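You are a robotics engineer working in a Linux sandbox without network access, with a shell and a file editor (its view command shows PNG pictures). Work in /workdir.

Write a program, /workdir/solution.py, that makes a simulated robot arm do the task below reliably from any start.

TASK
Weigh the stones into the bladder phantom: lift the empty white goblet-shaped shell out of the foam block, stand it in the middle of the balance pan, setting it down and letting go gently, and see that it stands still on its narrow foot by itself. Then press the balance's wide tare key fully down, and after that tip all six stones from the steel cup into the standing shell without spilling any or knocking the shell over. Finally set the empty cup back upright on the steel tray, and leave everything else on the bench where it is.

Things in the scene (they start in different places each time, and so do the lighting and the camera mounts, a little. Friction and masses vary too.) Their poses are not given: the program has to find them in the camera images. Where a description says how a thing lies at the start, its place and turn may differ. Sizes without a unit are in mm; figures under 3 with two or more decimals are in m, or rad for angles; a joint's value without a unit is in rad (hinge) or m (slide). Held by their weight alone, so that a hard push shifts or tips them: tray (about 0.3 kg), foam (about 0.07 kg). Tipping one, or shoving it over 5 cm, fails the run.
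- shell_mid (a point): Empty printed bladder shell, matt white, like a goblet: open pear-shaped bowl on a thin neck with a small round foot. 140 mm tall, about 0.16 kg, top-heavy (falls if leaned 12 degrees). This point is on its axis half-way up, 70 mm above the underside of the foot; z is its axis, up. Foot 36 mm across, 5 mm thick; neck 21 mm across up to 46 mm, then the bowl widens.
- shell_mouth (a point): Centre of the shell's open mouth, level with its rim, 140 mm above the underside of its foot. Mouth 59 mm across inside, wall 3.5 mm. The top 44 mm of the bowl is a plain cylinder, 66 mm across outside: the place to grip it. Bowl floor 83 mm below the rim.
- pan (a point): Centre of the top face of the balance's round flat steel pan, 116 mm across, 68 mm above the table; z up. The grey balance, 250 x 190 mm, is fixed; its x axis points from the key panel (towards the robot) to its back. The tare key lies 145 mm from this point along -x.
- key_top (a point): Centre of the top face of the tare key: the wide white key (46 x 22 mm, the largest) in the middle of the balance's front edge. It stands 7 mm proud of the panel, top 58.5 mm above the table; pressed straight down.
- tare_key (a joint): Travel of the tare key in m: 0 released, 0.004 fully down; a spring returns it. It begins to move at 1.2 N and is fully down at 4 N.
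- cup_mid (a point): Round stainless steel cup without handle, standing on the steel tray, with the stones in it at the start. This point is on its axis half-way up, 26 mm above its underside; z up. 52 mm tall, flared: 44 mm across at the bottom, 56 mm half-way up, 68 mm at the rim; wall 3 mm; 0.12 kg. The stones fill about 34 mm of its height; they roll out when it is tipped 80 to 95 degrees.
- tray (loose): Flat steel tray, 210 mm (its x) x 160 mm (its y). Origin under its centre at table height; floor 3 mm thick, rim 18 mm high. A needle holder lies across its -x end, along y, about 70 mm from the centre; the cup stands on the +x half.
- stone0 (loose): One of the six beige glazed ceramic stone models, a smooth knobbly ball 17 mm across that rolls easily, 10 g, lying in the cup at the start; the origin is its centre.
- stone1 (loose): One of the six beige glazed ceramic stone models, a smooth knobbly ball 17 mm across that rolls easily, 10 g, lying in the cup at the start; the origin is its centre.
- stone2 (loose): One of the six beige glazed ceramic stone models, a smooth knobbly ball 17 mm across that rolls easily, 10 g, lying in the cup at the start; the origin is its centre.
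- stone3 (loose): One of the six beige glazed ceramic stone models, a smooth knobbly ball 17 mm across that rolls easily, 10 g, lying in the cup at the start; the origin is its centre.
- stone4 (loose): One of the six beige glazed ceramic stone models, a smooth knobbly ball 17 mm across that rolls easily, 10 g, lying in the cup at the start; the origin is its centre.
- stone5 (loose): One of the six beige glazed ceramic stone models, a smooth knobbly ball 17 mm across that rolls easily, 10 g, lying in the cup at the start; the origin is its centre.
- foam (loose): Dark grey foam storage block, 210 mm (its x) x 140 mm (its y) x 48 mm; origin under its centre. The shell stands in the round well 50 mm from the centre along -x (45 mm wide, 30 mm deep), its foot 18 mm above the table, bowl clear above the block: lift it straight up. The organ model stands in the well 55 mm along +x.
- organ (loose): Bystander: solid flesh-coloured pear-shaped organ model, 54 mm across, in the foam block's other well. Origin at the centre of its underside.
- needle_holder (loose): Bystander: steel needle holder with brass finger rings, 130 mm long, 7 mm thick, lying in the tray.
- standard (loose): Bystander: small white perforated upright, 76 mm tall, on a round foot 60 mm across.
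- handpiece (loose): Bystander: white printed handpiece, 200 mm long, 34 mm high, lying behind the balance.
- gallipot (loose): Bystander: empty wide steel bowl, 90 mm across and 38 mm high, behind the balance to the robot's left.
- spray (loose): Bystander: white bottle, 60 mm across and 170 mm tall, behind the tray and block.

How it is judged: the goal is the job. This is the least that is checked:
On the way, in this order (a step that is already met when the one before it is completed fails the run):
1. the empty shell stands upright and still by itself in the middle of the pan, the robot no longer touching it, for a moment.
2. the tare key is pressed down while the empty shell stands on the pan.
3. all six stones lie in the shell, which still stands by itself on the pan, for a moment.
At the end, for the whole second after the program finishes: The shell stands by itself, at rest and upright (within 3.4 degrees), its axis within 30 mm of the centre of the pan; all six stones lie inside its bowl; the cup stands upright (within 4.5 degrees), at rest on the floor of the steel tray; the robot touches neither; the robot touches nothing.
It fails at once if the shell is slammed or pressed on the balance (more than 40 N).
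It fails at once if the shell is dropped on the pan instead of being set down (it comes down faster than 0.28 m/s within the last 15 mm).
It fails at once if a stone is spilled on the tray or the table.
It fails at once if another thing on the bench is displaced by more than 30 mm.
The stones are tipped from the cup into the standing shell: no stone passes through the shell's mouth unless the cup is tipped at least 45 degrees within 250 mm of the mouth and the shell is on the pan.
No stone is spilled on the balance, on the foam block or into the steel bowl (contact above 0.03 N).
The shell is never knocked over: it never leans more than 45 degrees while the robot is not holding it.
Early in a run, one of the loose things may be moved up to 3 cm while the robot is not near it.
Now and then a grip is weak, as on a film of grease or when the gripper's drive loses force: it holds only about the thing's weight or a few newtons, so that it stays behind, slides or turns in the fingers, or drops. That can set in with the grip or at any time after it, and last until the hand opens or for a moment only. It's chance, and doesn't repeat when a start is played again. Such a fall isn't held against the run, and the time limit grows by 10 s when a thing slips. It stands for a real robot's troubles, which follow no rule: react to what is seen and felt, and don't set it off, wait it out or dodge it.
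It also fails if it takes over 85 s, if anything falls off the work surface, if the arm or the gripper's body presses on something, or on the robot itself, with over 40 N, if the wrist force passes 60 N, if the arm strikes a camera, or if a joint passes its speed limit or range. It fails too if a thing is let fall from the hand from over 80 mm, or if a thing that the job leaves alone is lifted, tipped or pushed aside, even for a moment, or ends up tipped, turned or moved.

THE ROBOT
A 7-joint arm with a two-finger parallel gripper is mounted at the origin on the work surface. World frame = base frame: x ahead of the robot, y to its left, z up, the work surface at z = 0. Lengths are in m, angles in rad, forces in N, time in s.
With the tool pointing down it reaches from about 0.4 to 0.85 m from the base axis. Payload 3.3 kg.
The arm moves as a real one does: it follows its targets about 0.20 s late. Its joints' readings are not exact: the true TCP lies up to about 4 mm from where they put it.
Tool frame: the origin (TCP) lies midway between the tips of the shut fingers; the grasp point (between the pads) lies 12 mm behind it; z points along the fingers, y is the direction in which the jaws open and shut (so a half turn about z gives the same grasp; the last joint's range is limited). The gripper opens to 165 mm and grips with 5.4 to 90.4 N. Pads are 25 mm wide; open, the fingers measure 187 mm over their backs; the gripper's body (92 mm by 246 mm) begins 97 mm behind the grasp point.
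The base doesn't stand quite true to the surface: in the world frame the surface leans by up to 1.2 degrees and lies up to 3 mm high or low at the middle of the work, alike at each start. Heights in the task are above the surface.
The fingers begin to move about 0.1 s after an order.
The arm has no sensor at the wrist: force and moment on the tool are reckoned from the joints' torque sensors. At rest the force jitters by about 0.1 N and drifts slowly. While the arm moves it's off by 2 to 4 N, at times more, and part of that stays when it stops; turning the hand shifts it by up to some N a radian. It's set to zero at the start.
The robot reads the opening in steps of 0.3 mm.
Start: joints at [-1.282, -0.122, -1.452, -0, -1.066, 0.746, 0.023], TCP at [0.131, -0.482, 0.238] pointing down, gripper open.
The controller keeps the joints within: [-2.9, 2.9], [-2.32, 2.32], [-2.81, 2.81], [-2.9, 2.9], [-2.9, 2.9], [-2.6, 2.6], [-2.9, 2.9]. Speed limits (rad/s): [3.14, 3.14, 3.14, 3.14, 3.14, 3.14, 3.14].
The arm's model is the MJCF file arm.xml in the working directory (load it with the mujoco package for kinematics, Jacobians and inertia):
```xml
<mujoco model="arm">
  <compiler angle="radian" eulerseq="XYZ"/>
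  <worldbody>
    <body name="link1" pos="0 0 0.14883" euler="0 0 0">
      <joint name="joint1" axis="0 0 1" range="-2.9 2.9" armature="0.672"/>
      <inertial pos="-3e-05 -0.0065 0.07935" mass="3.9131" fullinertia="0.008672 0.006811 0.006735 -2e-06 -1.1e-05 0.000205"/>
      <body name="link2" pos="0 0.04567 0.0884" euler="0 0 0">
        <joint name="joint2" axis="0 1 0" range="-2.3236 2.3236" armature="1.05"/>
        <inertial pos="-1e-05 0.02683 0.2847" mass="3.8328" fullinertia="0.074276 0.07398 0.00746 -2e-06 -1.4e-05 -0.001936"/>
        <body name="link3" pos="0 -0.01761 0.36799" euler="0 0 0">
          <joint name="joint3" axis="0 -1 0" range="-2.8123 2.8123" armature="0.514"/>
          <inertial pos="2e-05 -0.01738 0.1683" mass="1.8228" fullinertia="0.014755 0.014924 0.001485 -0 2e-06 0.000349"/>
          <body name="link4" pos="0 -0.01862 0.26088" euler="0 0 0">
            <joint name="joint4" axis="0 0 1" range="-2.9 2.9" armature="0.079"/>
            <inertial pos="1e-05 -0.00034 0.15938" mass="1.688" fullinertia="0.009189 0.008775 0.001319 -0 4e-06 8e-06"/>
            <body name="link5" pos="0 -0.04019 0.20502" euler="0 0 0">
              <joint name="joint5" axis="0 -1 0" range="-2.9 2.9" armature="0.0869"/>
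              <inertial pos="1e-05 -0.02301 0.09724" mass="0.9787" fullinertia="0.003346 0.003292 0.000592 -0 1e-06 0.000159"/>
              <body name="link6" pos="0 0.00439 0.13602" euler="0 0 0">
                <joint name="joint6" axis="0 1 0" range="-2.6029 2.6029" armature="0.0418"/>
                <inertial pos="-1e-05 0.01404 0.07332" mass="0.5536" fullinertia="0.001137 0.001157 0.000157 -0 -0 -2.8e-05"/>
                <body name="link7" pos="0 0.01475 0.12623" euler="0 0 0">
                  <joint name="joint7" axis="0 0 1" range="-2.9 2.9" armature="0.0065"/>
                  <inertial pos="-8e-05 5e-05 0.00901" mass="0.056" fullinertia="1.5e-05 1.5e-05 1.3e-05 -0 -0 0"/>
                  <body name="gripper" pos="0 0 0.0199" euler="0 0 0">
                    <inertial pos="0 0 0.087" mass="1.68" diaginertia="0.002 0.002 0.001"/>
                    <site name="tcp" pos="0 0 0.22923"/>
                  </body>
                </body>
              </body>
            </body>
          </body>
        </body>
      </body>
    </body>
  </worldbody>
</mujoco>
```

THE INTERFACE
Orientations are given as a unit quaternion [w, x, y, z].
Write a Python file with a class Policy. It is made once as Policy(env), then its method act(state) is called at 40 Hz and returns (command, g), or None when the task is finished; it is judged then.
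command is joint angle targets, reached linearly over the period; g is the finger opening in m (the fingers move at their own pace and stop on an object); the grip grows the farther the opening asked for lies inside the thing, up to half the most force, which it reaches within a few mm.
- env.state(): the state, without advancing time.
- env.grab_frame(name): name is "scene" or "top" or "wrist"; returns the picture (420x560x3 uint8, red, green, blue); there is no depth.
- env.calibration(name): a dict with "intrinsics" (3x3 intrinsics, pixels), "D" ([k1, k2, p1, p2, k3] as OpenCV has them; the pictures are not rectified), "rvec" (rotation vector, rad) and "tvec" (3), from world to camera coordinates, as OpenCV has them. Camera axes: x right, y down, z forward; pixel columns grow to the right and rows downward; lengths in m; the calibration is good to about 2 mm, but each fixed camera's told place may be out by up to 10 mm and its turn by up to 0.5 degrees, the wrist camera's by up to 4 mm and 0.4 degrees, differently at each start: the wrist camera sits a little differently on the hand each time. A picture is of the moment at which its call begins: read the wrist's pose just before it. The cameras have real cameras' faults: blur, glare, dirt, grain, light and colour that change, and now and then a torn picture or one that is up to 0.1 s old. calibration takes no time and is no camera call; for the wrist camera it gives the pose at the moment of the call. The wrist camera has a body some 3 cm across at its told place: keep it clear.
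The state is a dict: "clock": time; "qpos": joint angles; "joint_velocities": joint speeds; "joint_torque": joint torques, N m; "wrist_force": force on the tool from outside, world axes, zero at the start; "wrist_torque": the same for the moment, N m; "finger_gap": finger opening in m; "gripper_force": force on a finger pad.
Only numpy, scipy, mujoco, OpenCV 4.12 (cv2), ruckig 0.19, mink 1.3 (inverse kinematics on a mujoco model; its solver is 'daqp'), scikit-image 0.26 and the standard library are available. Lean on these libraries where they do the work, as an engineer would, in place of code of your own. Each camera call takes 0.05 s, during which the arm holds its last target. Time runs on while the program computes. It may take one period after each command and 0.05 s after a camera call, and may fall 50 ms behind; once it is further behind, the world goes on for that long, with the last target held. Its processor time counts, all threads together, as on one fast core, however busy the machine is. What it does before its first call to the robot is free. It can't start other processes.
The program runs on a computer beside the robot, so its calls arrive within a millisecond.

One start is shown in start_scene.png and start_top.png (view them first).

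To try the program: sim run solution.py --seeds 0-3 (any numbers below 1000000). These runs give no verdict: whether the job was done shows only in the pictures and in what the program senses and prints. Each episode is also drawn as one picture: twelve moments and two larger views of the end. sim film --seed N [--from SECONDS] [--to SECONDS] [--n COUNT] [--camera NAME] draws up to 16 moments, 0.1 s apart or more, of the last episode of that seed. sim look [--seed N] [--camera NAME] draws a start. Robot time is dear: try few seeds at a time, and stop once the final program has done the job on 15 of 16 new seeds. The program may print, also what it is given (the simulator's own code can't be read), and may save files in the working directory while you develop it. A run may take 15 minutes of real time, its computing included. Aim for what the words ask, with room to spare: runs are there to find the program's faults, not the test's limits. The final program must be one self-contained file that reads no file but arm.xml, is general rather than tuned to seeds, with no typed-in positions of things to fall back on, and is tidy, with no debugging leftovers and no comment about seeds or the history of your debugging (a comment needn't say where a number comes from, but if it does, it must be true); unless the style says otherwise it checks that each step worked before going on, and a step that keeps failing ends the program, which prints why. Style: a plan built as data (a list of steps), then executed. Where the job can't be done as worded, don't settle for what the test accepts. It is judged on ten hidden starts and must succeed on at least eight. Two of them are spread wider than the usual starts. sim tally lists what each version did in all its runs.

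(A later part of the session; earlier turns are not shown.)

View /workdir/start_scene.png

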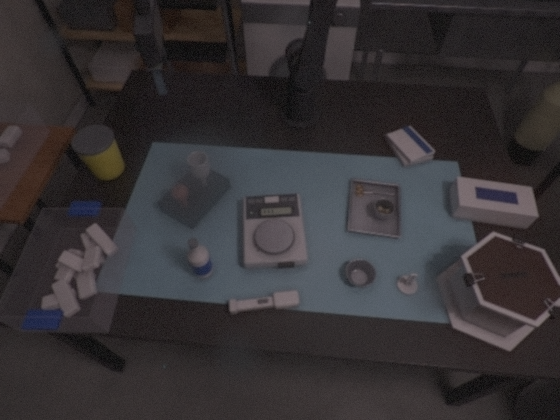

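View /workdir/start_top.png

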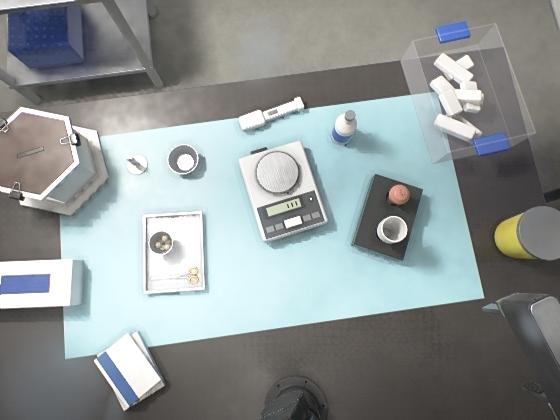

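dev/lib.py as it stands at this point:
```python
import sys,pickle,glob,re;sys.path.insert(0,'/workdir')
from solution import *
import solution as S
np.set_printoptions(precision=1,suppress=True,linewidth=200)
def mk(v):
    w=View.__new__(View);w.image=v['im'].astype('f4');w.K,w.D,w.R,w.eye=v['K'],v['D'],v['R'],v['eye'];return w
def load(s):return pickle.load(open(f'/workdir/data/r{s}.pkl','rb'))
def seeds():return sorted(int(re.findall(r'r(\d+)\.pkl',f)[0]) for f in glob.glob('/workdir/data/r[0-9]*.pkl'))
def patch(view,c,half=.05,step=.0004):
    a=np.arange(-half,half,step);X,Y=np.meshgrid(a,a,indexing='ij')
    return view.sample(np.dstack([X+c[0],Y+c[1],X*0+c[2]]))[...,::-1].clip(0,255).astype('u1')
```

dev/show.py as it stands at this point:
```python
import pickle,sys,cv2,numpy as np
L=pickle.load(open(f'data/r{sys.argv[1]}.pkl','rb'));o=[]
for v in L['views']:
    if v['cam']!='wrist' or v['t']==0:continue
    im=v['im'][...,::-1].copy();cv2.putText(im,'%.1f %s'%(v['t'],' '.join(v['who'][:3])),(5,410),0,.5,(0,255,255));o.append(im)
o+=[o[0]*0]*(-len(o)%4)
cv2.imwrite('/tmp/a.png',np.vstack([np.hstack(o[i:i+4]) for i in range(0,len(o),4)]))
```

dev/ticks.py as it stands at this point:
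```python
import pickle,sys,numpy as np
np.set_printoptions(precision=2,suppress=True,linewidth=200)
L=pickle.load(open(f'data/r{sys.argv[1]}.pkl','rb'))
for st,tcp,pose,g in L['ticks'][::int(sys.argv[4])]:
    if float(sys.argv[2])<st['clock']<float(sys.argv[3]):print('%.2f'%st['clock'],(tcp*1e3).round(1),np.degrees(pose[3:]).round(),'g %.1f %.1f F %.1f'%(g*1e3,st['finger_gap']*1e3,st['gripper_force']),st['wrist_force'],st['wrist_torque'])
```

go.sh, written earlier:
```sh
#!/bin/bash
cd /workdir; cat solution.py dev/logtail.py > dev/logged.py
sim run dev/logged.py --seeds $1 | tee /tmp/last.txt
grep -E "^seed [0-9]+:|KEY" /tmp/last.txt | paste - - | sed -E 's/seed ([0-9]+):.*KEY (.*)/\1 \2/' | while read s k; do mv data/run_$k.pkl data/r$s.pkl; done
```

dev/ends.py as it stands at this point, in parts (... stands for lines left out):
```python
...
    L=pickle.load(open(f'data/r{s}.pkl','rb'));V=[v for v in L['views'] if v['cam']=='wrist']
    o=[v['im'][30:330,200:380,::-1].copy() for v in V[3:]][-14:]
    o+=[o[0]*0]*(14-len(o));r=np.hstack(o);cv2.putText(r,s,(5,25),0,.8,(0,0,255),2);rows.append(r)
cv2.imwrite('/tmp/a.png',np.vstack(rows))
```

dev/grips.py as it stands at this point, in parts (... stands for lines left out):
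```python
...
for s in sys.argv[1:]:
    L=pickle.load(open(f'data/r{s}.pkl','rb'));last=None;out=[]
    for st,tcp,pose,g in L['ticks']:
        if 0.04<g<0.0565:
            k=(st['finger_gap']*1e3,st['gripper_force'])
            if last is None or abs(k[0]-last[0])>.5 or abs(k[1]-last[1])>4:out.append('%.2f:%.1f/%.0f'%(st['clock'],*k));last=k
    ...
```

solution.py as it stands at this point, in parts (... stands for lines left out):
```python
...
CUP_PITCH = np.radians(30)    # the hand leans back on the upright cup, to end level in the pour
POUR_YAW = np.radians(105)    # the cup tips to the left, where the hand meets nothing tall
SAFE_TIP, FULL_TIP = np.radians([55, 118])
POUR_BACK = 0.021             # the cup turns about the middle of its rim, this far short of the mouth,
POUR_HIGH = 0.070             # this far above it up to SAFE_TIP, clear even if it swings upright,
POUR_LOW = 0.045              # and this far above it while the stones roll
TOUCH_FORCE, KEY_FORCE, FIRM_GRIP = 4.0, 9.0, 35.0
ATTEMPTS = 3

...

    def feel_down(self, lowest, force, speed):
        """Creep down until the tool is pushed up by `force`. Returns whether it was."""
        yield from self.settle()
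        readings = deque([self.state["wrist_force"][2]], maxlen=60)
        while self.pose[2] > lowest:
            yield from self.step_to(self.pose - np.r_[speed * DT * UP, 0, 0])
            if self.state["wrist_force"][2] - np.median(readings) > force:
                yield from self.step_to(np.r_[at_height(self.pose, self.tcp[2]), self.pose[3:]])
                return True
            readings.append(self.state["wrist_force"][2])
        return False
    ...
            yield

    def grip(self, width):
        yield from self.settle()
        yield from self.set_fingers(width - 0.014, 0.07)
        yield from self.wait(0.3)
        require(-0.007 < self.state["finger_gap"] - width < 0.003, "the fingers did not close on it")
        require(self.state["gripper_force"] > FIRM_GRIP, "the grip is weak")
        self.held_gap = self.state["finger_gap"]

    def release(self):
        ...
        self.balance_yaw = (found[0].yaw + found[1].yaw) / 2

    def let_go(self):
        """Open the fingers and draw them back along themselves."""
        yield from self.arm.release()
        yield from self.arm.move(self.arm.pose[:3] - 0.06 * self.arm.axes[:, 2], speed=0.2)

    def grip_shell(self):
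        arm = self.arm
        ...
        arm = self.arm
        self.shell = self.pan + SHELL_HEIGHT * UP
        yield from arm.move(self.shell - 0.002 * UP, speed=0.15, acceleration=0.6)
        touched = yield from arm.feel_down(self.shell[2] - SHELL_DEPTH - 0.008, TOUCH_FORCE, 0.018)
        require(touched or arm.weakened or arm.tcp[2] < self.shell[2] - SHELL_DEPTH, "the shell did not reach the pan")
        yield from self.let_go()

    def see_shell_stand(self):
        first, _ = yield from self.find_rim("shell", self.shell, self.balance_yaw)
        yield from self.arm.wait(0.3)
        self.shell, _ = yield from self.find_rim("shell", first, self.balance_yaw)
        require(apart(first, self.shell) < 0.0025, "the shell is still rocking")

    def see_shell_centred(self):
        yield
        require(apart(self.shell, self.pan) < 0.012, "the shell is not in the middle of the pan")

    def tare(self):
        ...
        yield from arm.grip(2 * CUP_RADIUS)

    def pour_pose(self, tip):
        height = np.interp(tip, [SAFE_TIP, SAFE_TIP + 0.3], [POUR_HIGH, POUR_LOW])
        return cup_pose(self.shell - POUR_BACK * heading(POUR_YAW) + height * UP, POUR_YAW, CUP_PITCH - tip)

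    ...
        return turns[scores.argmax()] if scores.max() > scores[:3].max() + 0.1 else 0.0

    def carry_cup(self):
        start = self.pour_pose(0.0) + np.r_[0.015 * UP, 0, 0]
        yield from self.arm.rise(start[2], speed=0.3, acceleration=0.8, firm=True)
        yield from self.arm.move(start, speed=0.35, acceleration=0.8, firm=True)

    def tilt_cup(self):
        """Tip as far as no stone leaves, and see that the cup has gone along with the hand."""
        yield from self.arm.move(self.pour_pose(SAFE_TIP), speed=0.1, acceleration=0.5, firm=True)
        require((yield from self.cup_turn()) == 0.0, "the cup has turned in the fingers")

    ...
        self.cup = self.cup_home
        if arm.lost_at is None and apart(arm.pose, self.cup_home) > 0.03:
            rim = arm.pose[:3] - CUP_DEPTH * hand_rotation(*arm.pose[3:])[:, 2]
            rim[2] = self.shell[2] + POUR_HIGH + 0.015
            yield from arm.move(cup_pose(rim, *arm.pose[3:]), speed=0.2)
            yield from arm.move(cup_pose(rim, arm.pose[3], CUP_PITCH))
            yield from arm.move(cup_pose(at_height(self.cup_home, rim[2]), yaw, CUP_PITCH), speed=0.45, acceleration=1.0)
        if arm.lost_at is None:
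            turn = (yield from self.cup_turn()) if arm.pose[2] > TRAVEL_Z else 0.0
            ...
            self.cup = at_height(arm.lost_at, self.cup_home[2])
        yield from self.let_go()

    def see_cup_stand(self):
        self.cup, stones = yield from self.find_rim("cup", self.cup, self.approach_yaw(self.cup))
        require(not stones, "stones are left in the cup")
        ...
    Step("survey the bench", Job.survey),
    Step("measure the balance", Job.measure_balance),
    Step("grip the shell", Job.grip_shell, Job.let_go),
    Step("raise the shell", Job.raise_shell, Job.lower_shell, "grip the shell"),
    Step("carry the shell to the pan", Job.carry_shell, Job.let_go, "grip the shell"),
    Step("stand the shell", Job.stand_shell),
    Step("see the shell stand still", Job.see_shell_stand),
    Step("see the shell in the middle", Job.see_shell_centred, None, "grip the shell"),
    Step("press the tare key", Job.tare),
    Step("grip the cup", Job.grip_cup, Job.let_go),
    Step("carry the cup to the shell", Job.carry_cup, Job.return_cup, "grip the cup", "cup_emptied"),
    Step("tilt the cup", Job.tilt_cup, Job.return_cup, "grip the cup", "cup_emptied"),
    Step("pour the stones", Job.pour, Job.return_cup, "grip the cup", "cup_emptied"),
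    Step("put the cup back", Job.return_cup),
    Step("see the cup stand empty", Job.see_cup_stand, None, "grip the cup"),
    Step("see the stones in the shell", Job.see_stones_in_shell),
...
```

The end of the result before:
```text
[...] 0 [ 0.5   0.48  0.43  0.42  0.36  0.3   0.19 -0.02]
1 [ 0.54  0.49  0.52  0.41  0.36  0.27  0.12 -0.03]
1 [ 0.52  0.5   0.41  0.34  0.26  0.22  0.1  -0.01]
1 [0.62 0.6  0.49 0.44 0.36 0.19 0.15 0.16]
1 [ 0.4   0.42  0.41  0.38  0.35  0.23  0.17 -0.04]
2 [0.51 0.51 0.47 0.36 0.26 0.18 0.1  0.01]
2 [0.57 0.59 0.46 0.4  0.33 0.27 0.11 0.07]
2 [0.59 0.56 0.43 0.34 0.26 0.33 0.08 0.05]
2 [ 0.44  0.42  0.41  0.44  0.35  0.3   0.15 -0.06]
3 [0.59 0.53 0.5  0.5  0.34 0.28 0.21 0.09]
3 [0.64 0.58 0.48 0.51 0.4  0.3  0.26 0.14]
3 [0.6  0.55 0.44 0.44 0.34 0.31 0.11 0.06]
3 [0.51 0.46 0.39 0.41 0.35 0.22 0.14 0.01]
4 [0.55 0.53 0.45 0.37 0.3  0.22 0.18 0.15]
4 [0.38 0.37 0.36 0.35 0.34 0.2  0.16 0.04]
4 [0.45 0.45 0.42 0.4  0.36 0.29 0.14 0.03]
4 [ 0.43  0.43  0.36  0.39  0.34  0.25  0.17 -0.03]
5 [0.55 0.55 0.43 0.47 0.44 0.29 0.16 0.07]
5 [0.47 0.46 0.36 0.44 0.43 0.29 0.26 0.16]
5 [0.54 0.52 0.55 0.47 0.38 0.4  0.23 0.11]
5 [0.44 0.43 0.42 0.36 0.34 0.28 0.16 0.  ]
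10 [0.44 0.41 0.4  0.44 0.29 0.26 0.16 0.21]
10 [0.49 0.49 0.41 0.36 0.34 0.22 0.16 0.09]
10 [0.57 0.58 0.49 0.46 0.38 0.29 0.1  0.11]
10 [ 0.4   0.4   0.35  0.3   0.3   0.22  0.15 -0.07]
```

```bash
cd /workdir; python - <<'E'
s=open('solution.py').read()
def rep(a,b):
    global s
    assert s.count(a)==1,a
    s=s.replace(a,b)
rep("TOUCH_FORCE, KEY_FORCE, FIRM_GRIP = 4.0, 9.0, 35.0","TOUCH_FORCE, KEY_FORCE, FIRM_GRIP = 5.5, 9.0, 35.0")
rep("        while self.pose[2] > lowest:\n","        while self.pose[2] > lowest and self.lost_at is None:\n")
rep('''        """Open the fingers and draw them back along themselves."""
''','''        """Open the fingers and draw them back along themselves."""
        if self.arm.lost_at is not None:
            yield from self.arm.rise(self.arm.tcp[2] + 0.015)
''')
rep('''        touched = yield from arm.feel_down(self.shell[2] - SHELL_DEPTH - 0.008, TOUCH_FORCE, 0.018)
        require(touched or arm.weakened or arm.tcp[2] < self.shell[2] - SHELL_DEPTH, "the shell did not reach the pan")
''','''        yield from arm.feel_down(self.shell[2] - SHELL_DEPTH - 0.009, TOUCH_FORCE, 0.018)
''')
rep('''        first, _ = yield from self.find_rim("shell", self.shell, self.balance_yaw)
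        yield from self.arm.wait(0.3)
        self.shell, _ = yield from self.find_rim("shell", first, self.balance_yaw)
        require(apart(first, self.shell) < 0.0025, "the shell is still rocking")

    def see_shell_centred(self):
        yield
''','''        self.shell, _ = yield from self.find_rim("shell", self.shell, self.balance_yaw)
        for _ in range(4):
            before = self.shell
            yield from self.arm.wait(0.2)
            self.shell, _ = yield from self.find_rim("shell", before, self.balance_yaw)
            if apart(before, self.shell) < 0.002:
                break
        require(apart(before, self.shell) < 0.002, "the shell does not come to rest")
''')
rep('''    Step("see the shell stand still", Job.see_shell_stand),
    Step("see the shell in the middle", Job.see_shell_centred, None, "grip the shell"),
''','''    Step("see the shell stand still", Job.see_shell_stand, None, "grip the shell"),
''')
rep("np.interp(tip, [SAFE_TIP, SAFE_TIP + 0.3], [POUR_HIGH, POUR_LOW])","np.interp(tip, [0.0, SAFE_TIP, SAFE_TIP + 0.3], [CUP_CARRY, POUR_HIGH, POUR_LOW])")
rep("POUR_BACK = 0.021 ","CUP_CARRY = 0.085             # the rim of the carried cup is this far above the shell's mouth\nPOUR_BACK = 0.021 ")
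rep("        start = self.pour_pose(0.0) + np.r_[0.015 * UP, 0, 0]\n","        start = self.pour_pose(0.0)\n")
rep("yield from self.arm.move(self.pour_pose(SAFE_TIP), speed=0.1, acceleration=0.5, firm=True)","yield from self.tip_cup(SAFE_TIP, 0.8)")
rep('''            rim[2] = self.shell[2] + POUR_HIGH + 0.015
            yield from arm.move(cup_pose(rim, *arm.pose[3:]), speed=0.2)
            yield from arm.move(cup_pose(rim, arm.pose[3], CUP_PITCH))
''','''            rim[2] = self.shell[2] + CUP_CARRY
            yield from arm.move(cup_pose(rim, arm.pose[3], CUP_PITCH), speed=0.3, acceleration=0.8)
''')
rep("> 0.07\n","> 0.06\n")
open('solution.py','w').write(s)
E
dev/go.sh 11-18 | grep -vE "drawn|KEY|printed"; sed -i 's/0.04<g<0.0565/0.04<g<0.0545/' dev/grips.py; python dev/grips.py 11 12 13 14 15 16 17 18
cat > dev/ends.py <<'E'
from lib import *
rows=[]
for s in sys.argv[1:]:
    L=load(s);V=[v for v in L['views'] if v['cam']=='wrist'];T=[v for v in L['views'] if v['cam']=='top'][0]
    def ortho(im):
        w=mk(T);w.image=im.astype('f4');X,Y=np.meshgrid(np.arange(.88,.28,-.002),np.arange(.56,-.56,-.002),indexing='ij')
        return w.sample(np.dstack([X,Y,X*0+.03]))[...,::-1].astype('u1')
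    n=lambda x:cv2.normalize(x,None,0,255,cv2.NORM_MINMAX)
    J=V[-1]['job'];C=[v for v in V if 'see_cup_stand' in v['who']] or V
    a=n(cv2.resize(patch(mk(V[-1]),J['shell'],.04),(300,300)));b=n(cv2.resize(patch(mk(C[-1]),J['cup'],.09),(300,300)))
    r=np.hstack([ortho(T['im'])[:300],ortho(L['end'][0])[:300],a,b,cv2.resize(V[-1]['im'][...,::-1],(400,300))]);cv2.putText(r,s,(5,25),0,.8,(0,0,255),2);rows.append(r)
cv2.imwrite('/tmp/a.png',np.vstack(rows))
E
python dev/ends.py 11 12 13 14 15 16 17 18
```

View /tmp/a.png

```text
seed 11: ran (52.73 s, 0.78 s of it while the program computed)
  peaks (forces smoothed over 0.04 s; joint_speed as a share of its limit): {'wrist_N': 12.86, 'joint_speed': 0.7}
    turn [0.47 0.46 0.44 0.46 0.35 0.24 0.14 0.05]
    turn [ 0.43  0.41  0.37  0.32  0.43  0.26  0.2  -0.01]
    Done: the stones are in the shell on the balance and the cup is back on the tray.
    0.0 0.1 5.8 10.8 11.6 14.0 18.5 20.0 24.3 28.4 31.4 33.4 38.6 47.9 49.9
    0.57/12 | 0.56/16 | 0.65/11 | touch True 173.9 | 0.58/1 | 0.58/1 | touch True 54.2 | 0.61/16 | touch True 32.4 | 0.53/1 | 0.57/0
seed 12: ran (52.52 s, 0.72 s of it while the program computed)
  peaks (forces smoothed over 0.04 s; joint_speed as a share of its limit): {'wrist_N': 12.77, 'joint_speed': 0.7}
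    turn [ 0.43  0.41  0.36  0.37  0.27  0.21  0.08 -0.01]
    turn [0.54 0.49 0.4  0.4  0.31 0.2  0.1  0.01]
    Done: the stones are in the shell on the balance and the cup is back on the tray.
    0.0 0.1 5.8 10.6 11.3 13.7 18.2 19.7 24.0 28.2 31.2 33.2 38.4 47.6 49.6
    0.60/0 | 0.60/1 | 0.83/6 | touch True 173.9 | 0.79/1 | 0.80/0 | touch True 54.2 | 0.65/11 | touch True 33.8 | 0.63/2 | 0.81/0
seed 13: ran (52.68 s, 0.73 s of it while the program computed)
  peaks (forces smoothed over 0.04 s; joint_speed as a share of its limit): {'wrist_N': 13.61, 'joint_speed': 0.72}
    turn [0.61 0.57 0.53 0.6  0.46 0.35 0.18 0.1 ]
    turn [ 0.62  0.55  0.46  0.47  0.41  0.26  0.19 -0.01]
    Done: the stones are in the shell on the balance and the cup is back on the tray.
    0.0 0.1 5.8 10.6 11.4 13.8 18.3 19.8 24.1 28.4 31.3 33.3 38.5 47.8 49.8
    0.61/12 | 0.60/7 | 0.83/10 | touch True 173.9 | 0.73/1 | 0.72/0 | touch True 54.2 | 0.62/6 | touch True 32.6 | 0.62/2 | 0.72/1
seed 14: ran (66.18 s, 0.78 s of it while the program computed)
  peaks (forces smoothed over 0.04 s; joint_speed as a share of its limit): {'wrist_N': 12.32, 'joint_speed': 0.69}
    28.9 s, grip the cup: the grip is weak
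    35.4 s, grip the cup: the grip is weak
    turn [0.47 0.44 0.4  0.36 0.3  0.21 0.12 0.01]
    turn [ 0.62  0.58  0.45  0.4   0.33  0.25  0.13 -0.  ]
    Done: the stones are in the shell on the balance and the cup is back on the tray.
    0.0 0.1 5.8 11.0 11.8 14.3 18.8 20.4 24.8 30.4 36.9 41.9 44.8 46.9 52.1 61.3 63.3
    0.57/9 | 0.58/13 | 0.81/10 | touch True 173.9 | 0.81/2 | 0.82/1 | touch True 54.2 | 0.63/13 | 0.62/4 | 0.61/2 | touch True 32.7 | 0.64/2 | 0.84/0
seed 15: ran (53.25 s, 0.72 s of it while the program computed)
  peaks (forces smoothed over 0.04 s; joint_speed as a share of its limit): {'wrist_N': 12.35, 'joint_speed': 0.69}
    turn [0.43 0.4  0.37 0.37 0.28 0.24 0.16 0.11]
    turn [ 0.48  0.44  0.4   0.36  0.38  0.19  0.16 -0.  ]
    Done: the stones are in the shell on the balance and the cup is back on the tray.
    0.0 0.1 5.8 10.8 11.6 14.1 18.6 20.1 24.4 28.7 31.7 33.8 39.0 48.2 50.2
    0.61/10 | 0.61/9 | 0.84/12 | touch True 173.9 | 0.72/1 | 0.72/0 | touch True 54.2 | 0.62/2 | touch True 34.0 | 0.63/1 | 0.72/1
seed 16: ran (52.93 s, 0.71 s of it while the program computed)
  peaks (forces smoothed over 0.04 s; joint_speed as a share of its limit): {'wrist_N': 12.57, 'joint_speed': 0.72}
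    turn [0.46 0.46 0.4  0.42 0.33 0.22 0.17 0.03]
    turn [0.5  0.5  0.42 0.41 0.31 0.21 0.22 0.06]
    Done: the stones are in the shell on the balance and the cup is back on the tray.
    0.0 0.1 5.7 10.5 11.3 14.0 18.5 20.0 24.3 28.5 31.5 33.6 38.8 48.0 50.1
    0.57/8 | 0.57/2 | 0.80/4 | touch True 173.8 | 0.80/1 | 0.80/0 | touch True 54.2 | 0.62/11 | touch True 32.6 | 0.60/3 | 0.80/1
seed 17: ran (53.83 s, 0.63 s of it while the program computed)
  peaks (forces smoothed over 0.04 s; joint_speed as a share of its limit): {'wrist_N': 12.29, 'joint_speed': 0.69}
    turn [0.64 0.6  0.5  0.51 0.39 0.32 0.3  0.02]
    turn [0.5  0.49 0.39 0.43 0.35 0.19 0.13 0.  ]
    Done: the stones are in the shell on the balance and the cup is back on the tray.
    0.0 0.1 5.6 10.7 11.5 14.1 18.6 20.1 24.4 28.9 32.0 34.1 39.3 48.6 50.7
    0.51/11 | 0.50/10 | 0.77/13 | touch True 173.9 | 0.71/1 | 0.72/1 | touch True 54.2 | 0.61/4 | touch True 34.3 | 0.60/1 | 0.76/1
seed 18: ran (53.53 s, 0.8 s of it while the program computed)
  peaks (forces smoothed over 0.04 s; joint_speed as a share of its limit): {'wrist_N': 12.6, 'joint_speed': 0.7}
    turn [ 0.56  0.5   0.48  0.46  0.34  0.23  0.11 -0.  ]
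    turn [ 0.49  0.45  0.35  0.39  0.29  0.21  0.12 -0.  ]
    Done: the stones are in the shell on the balance and the cup is back on the tray.
    0.0 0.1 5.8 10.8 11.6 14.0 18.5 20.0 24.3 28.7 31.8 33.9 39.1 48.3 50.4
    0.59/2 | 0.59/8 | 0.80/12 | touch True 173.9 | 0.79/1 | 0.79/1 | touch True 54.2 | 0.63/4 | touch True 34.9 | 0.60/1 | 0.82/1
8 run
11 10.45:64.7/2 10.47:63.8/45 28.10:65.0/19 28.12:64.4/45
12 10.22:64.7/2 10.24:63.8/45 27.92:65.3/44
13 10.26:65.0/39 10.28:64.7/45 28.03:65.0/9 28.06:64.1/45
14 10.68:64.7/2 10.71:63.8/45 28.61:65.3/41 28.78:64.4/19 28.81:64.7/9 35.08:65.0/4 35.11:64.1/44 35.28:64.4/19 35.31:64.7/8 35.36:65.0/4 41.58:64.1/44
15 10.45:65.0/13 10.47:64.1/45 28.38:65.3/31 28.40:64.7/45
16 10.16:64.7/0 10.18:63.2/43 28.21:65.0/7 28.23:64.1/45
17 10.38:65.0/26 10.41:64.4/45 28.53:65.3/44
18 10.50:64.7/0 10.53:63.2/30 10.55:62.9/45 28.35:65.6/45
```

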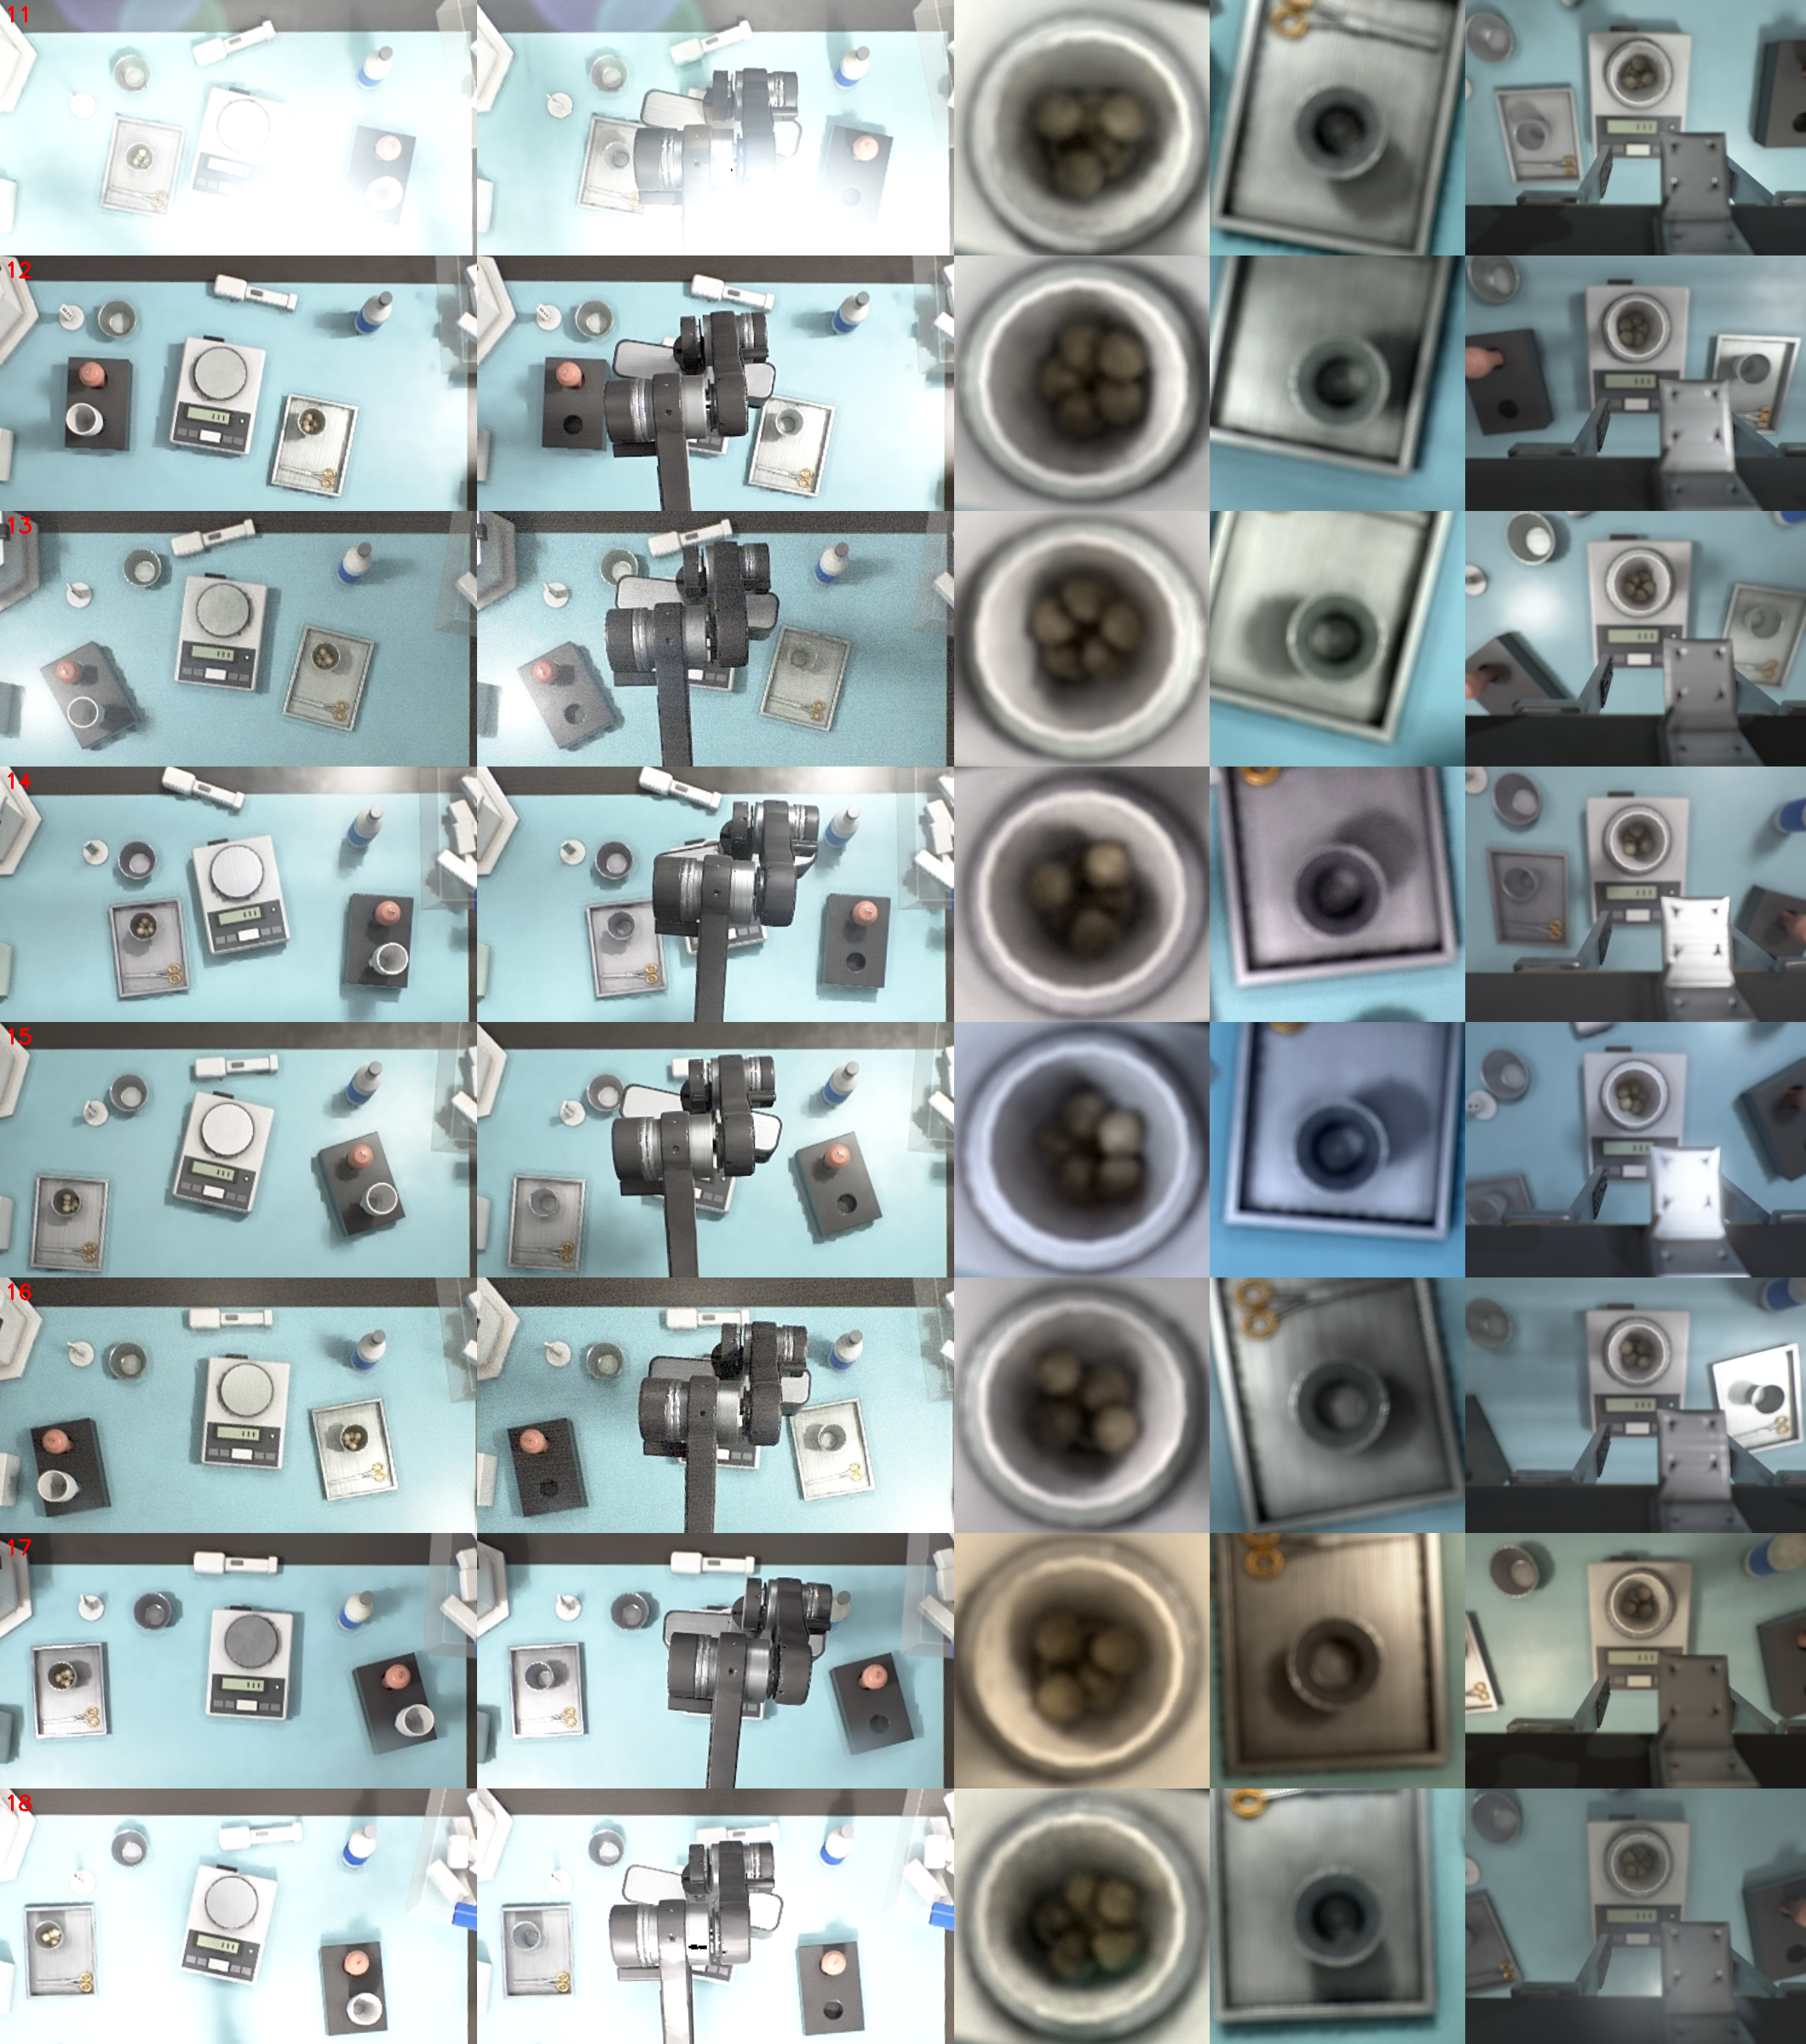

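```bash
cd /workdir; python - <<'E'
s=open('solution.py').read()
def rep(a,b):
    global s
    assert s.count(a)==1,a
    s=s.replace(a,b)
rep('''        yield from self.settle()
        yield from self.set_fingers(width - 0.014, 0.07)
        yield from self.wait(0.3)
        require(-0.007 < self.state["finger_gap"] - width < 0.003, "the fingers did not close on it")
        require(self.state["gripper_force"] > FIRM_GRIP, "the grip is weak")
        self.held_gap = self.state["finger_gap"]
''','''        """Close on a thing; a grip that feels weak is let go and taken again."""
        yield from self.settle()
        for _ in range(ATTEMPTS):
            yield from self.set_fingers(width - 0.014, 0.07)
            yield from self.wait(0.3)
            require(-0.007 < self.state["finger_gap"] - width < 0.003, "the fingers did not close on it")
            if self.state["gripper_force"] > FIRM_GRIP:
                self.held_gap = self.state["finger_gap"]
                return
            print(f"{self.state['clock']:.1f} s: the grip is weak")
            yield from self.release()
        raise Setback("the grip stays weak")
''')
open('solution.py','w').write(s)
E
cat > dev/injA.py <<'E'
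_I={'g':None,'n':0,'shell':0}
def _on(): return bool(_LOG['steps']) and sum(n=='tilt the cup' for n,t in _LOG['steps'])==1 and sum(n=='grip the cup' for n,t in _LOG['steps'])==1
def _spoof(p,st):
    a=p.job.arm;st=dict(st)
    if _on() and a.held_gap is not None and st['finger_gap']>.06: st['gripper_force']=45.;st['finger_gap']=a.held_gap
    if _LOG['steps'] and _LOG['steps'][-1][0]=='raise the shell' and len(_LOG['steps'])==4 and st['clock']>_LOG['steps'][-1][1]+.35: st['gripper_force']=20.
    return st
def _inject(p,st,r):
    a=p.job.arm
    if _on() and a.held_gap is not None:
        if _I['g'] is None:_I['g']=st['finger_gap']-.002
        _I['g']+=np.clip(.00001*(st['gripper_force']-3),-.0001,.00015)
        return r[0],_I['g']
    return r
E
dev/go.sh 19 dev/injA.py | grep -vE "drawn|KEY|printed"; python dev/show.py 19; python dev/ticks.py 19 38 52 12
```

View /tmp/a.png

```text
seed 19: ran (79.48 s, 0.65 s of it while the program computed)
  peaks (forces smoothed over 0.04 s; joint_speed as a share of its limit): {'wrist_N': 13.95, 'joint_speed': 0.7}
    11.3 s, raise the shell: the grip gave way
    turn [0.42 0.45 0.56 0.69 0.41 0.31 0.19 0.1 ]
    41.1 s, tilt the cup: the cup has turned in the fingers
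    turn [0.56 0.49 0.44 0.47 0.39 0.25 0.12 0.13]
    turn [ 0.44  0.44  0.42  0.45  0.3   0.2   0.1  -0.02]
    turn [0.45 0.42 0.36 0.37 0.33 0.21 0.21 0.04]
    Done: the stones are in the shell on the balance and the cup is back on the tray.
    0.0 0.1 5.7 10.7 13.9 18.1 18.8 21.3 25.8 27.3 31.6 36.0 39.0 49.7 54.7 57.8 59.8 65.0 74.3 76.4
    0.56/8 | 0.55/9 | 0.83/13 | touch False 124.8 | 0.83/1 | touch True 173.9 | 0.83/1 | 0.83/0 | touch True 54.2 | 0.60/9 | touch True 32.7 | 0.61/2 | touch False 32.7 | 0.56/3 | 0.85/0
1 run
38.15 [573.4 286.9 268. ] [75. 30.] g 54.0 64.1 F 44.5 [-1.6   0.15 -4.36] [-0.98  0.5   0.08]
38.45 [588.1 183.5 269.6] [92. 30.] g 54.0 64.1 F 44.5 [-0.32  1.33 -3.24] [-1.12  0.19  0.09]
38.75 [604.2  81.6 270.7] [103.  30.] g 54.0 64.1 F 44.5 [ 0.37 -2.61 -4.  ] [-1.34 -0.11 -0.01]
39.05 [608.9  28.1 270.1] [105.  30.] g 54.0 64.1 F 44.5 [-0.41 -1.31 -3.83] [-1.23 -0.33  0.07]
39.35 [608.2  22.1 268.9] [105.  24.] g 54.0 64.4 F 35.9 [ 0.12 -1.94 -4.28] [-1.03 -0.22 -0.03]
39.65 [609.5  19.9 265.4] [105.  11.] g 54.0 65.3 F 5.9 [-0.26 -0.2  -2.56] [-0.76 -0.22  0.03]
39.95 [610.3  16.  260.4] [105.  -3.] g 54.0 65.9 F 2.2 [-0.47 -1.58 -2.92] [-0.31 -0.1   0.01]
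40.25 [611.1  13.  256.2] [105. -16.] g 54.0 65.6 F 2.6 [ 1.18 -0.46 -3.24] [ 0.11  0.02 -0.08]
40.55 [611.6   8.1 253.8] [105. -24.] g 54.0 65.6 F 2.9 [-1.56 -1.35 -2.07] [0.63 0.15 0.09]
40.85 [613.8   5.  254.1] [105. -25.] g 54.0 65.6 F 2.9 [ 0.01  0.49 -3.4 ] [ 0.72  0.21 -0.02]
41.30 [614.9   1.2 254.5] [105. -25.] g 54.0 65.6 F 3.0 [ 0.06  0.27 -3.23] [0.72 0.22 0.  ]
41.60 [611.6   2.3 253.1] [105. -15.] g 54.0 65.6 F 3.0 [-0.04 -0.06 -2.31] [ 0.83  0.18 -0.05]
41.90 [607.7   7.6 256.9] [105.   5.] g 54.0 65.6 F 3.0 [ 0.81 -0.41 -4.03] [ 0.17  0.09 -0.09]
42.20 [608.2  16.3 261.9] [105.  24.] g 54.0 65.6 F 2.8 [ 0.65  0.64 -3.02] [-0.35 -0.09 -0.06]
42.50 [607.6  17.9 266.7] [105.  30.] g 54.0 65.6 F 2.2 [ 1.95 -1.77 -3.58] [-0.95 -0.15 -0.11]
42.80 [608.   23.9 270.8] [101.  30.] g 54.0 65.6 F 2.8 [-0.14 -1.77 -1.82] [-0.93 -0.33  0.  ]
43.10 [603.2  71.6 269.6] [84. 30.] g 54.0 65.6 F 3.0 [ 1.18 -2.73 -4.36] [-1.29 -0.11 -0.05]
43.40 [585.5 191.3 270.3] [63. 30.] g 54.0 65.6 F 3.0 [-0.87 -1.68 -3.57] [-0.99  0.33 -0.01]
43.70 [566.8 304.1 268.8] [52. 30.] g 54.0 65.6 F 3.0 [-0.23 -0.61 -4.62] [-0.85  0.66 -0.04]
44.00 [557.7 374.7 267.5] [40. 30.] g 54.0 65.6 F 3.0 [-1.27 -0.37 -2.88] [-0.75  0.51 -0.  ]
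44.30 [545.8 432.1 266.6] [38. 30.] g 54.0 65.6 F 3.0 [-0.74  0.09 -2.28] [-0.46  0.77 -0.01]
44.60 [549.7 438.5 269.4] [38. 30.] g 54.0 65.6 F 3.0 [-0.92 -0.6  -3.45] [-0.6   0.78 -0.02]
45.05 [552.3 438.9 270.4] [38. 30.] g 54.0 65.6 F 3.0 [-1.29 -0.19 -3.1 ] [-0.65  0.79  0.02]
45.35 [553.3 439.9 247. ] [38. 30.] g 54.0 65.6 F 3.0 [-0.4   0.29 -1.57] [-0.63  0.74  0.04]
45.65 [553.2 440.  171.7] [38. 30.] g 54.0 65.6 F 3.0 [-0.9   0.46 -2.99] [-0.66  0.78  0.05]
45.95 [552.1 439.2  90.6] [38. 30.] g 54.0 65.6 F 3.0 [-2.08  0.26 -6.23] [-0.71  0.91  0.04]
46.25 [552.5 439.3  61.7] [38. 30.] g 54.0 65.6 F 3.0 [-0.56  0.64 -4.29] [-0.69  0.87  0.05]
46.55 [552.5 439.4  59.3] [38. 30.] g 54.0 65.6 F 3.0 [-0.18  1.01 -3.87] [-0.71  0.89  0.08]
46.85 [552.3 439.1  55.2] [38. 30.] g 54.0 65.6 F 3.0 [ 0.87  0.57 -4.22] [-0.67  0.95  0.04]
47.15 [552.2 439.1  49.8] [38. 30.] g 54.0 65.6 F 3.0 [-1.88  0.1  -3.88] [-0.65  0.81  0.04]
47.45 [552.2 439.1  44.4] [38. 30.] g 54.0 65.6 F 3.0 [-1.25  0.21 -3.48] [-0.65  0.8   0.04]
47.75 [552.2 439.   39. ] [38. 30.] g 54.0 65.6 F 3.0 [-1.14  0.97 -3.17] [-0.69  0.79  0.07]
48.05 [553.2 439.8  34.9] [38. 30.] g 54.0 65.6 F 3.0 [-0.26 -0.18 -0.45] [-0.43  0.49 -0.02]
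48.35 [553.7 440.2  32. ] [38. 30.] g 63.1 64.1 F 45.1 [-0.91 -0.86  0.17] [-0.31  0.51 -0.03]
48.65 [551.1 438.2  30.1] [38. 30.] g 71.5 66.4 F 0.0 [-0.67 -0.38 -2.04] [-0.62  0.77  0.03]
48.95 [550.6 437.8  30.4] [38. 30.] g 100.0 84.7 F 0.0 [ 0.59  0.37 -1.84] [-0.5   0.7   0.02]
49.25 [551.1 438.3  31.8] [38. 30.] g 100.0 100.0 F 0.0 [ 0.64 -0.1  -2.15] [-0.48  0.74 -0.  ]
49.55 [543.4 433.   58.8] [38. 30.] g 100.0 100.0 F 0.0 [-1.72  1.02 -2.42] [-0.57  0.67  0.09]
49.85 [530.6 423.1  85.1] [38. 30.] g 100.0 100.0 F 0.0 [ 0.45 -0.48 -2.8 ] [-0.5   0.82 -0.03]
50.15 [527.6 419.9 122.8] [38. 30.] g 100.0 100.0 F 0.0 [-0.27  0.46 -3.51] [-0.55  0.75  0.04]
50.45 [530.2 421.8 207. ] [38. 30.] g 100.0 100.0 F 0.0 [-1.31 -0.4  -0.05] [-0.42  0.58 -0.01]
50.75 [527.3 418.2 224.6] [38. 24.] g 100.0 100.0 F 0.0 [-1.25  0.29 -1.77] [-0.5   0.63  0.03]
51.05 [514.9 399.  230.4] [38.  7.] g 100.0 100.0 F 0.0 [-0.69  0.25 -1.47] [-0.35  0.47  0.03]
51.35 [496.9 372.2 237.5] [38.  0.] g 100.0 100.0 F 0.0 [ 0.21  0.23 -2.15] [-0.14  0.25  0.  ]
51.65 [490.9 363.7 240. ] [38.  0.] g 100.0 100.0 F 0.0 [-0.34  0.11 -2.66] [-0.07  0.18  0.01]
```

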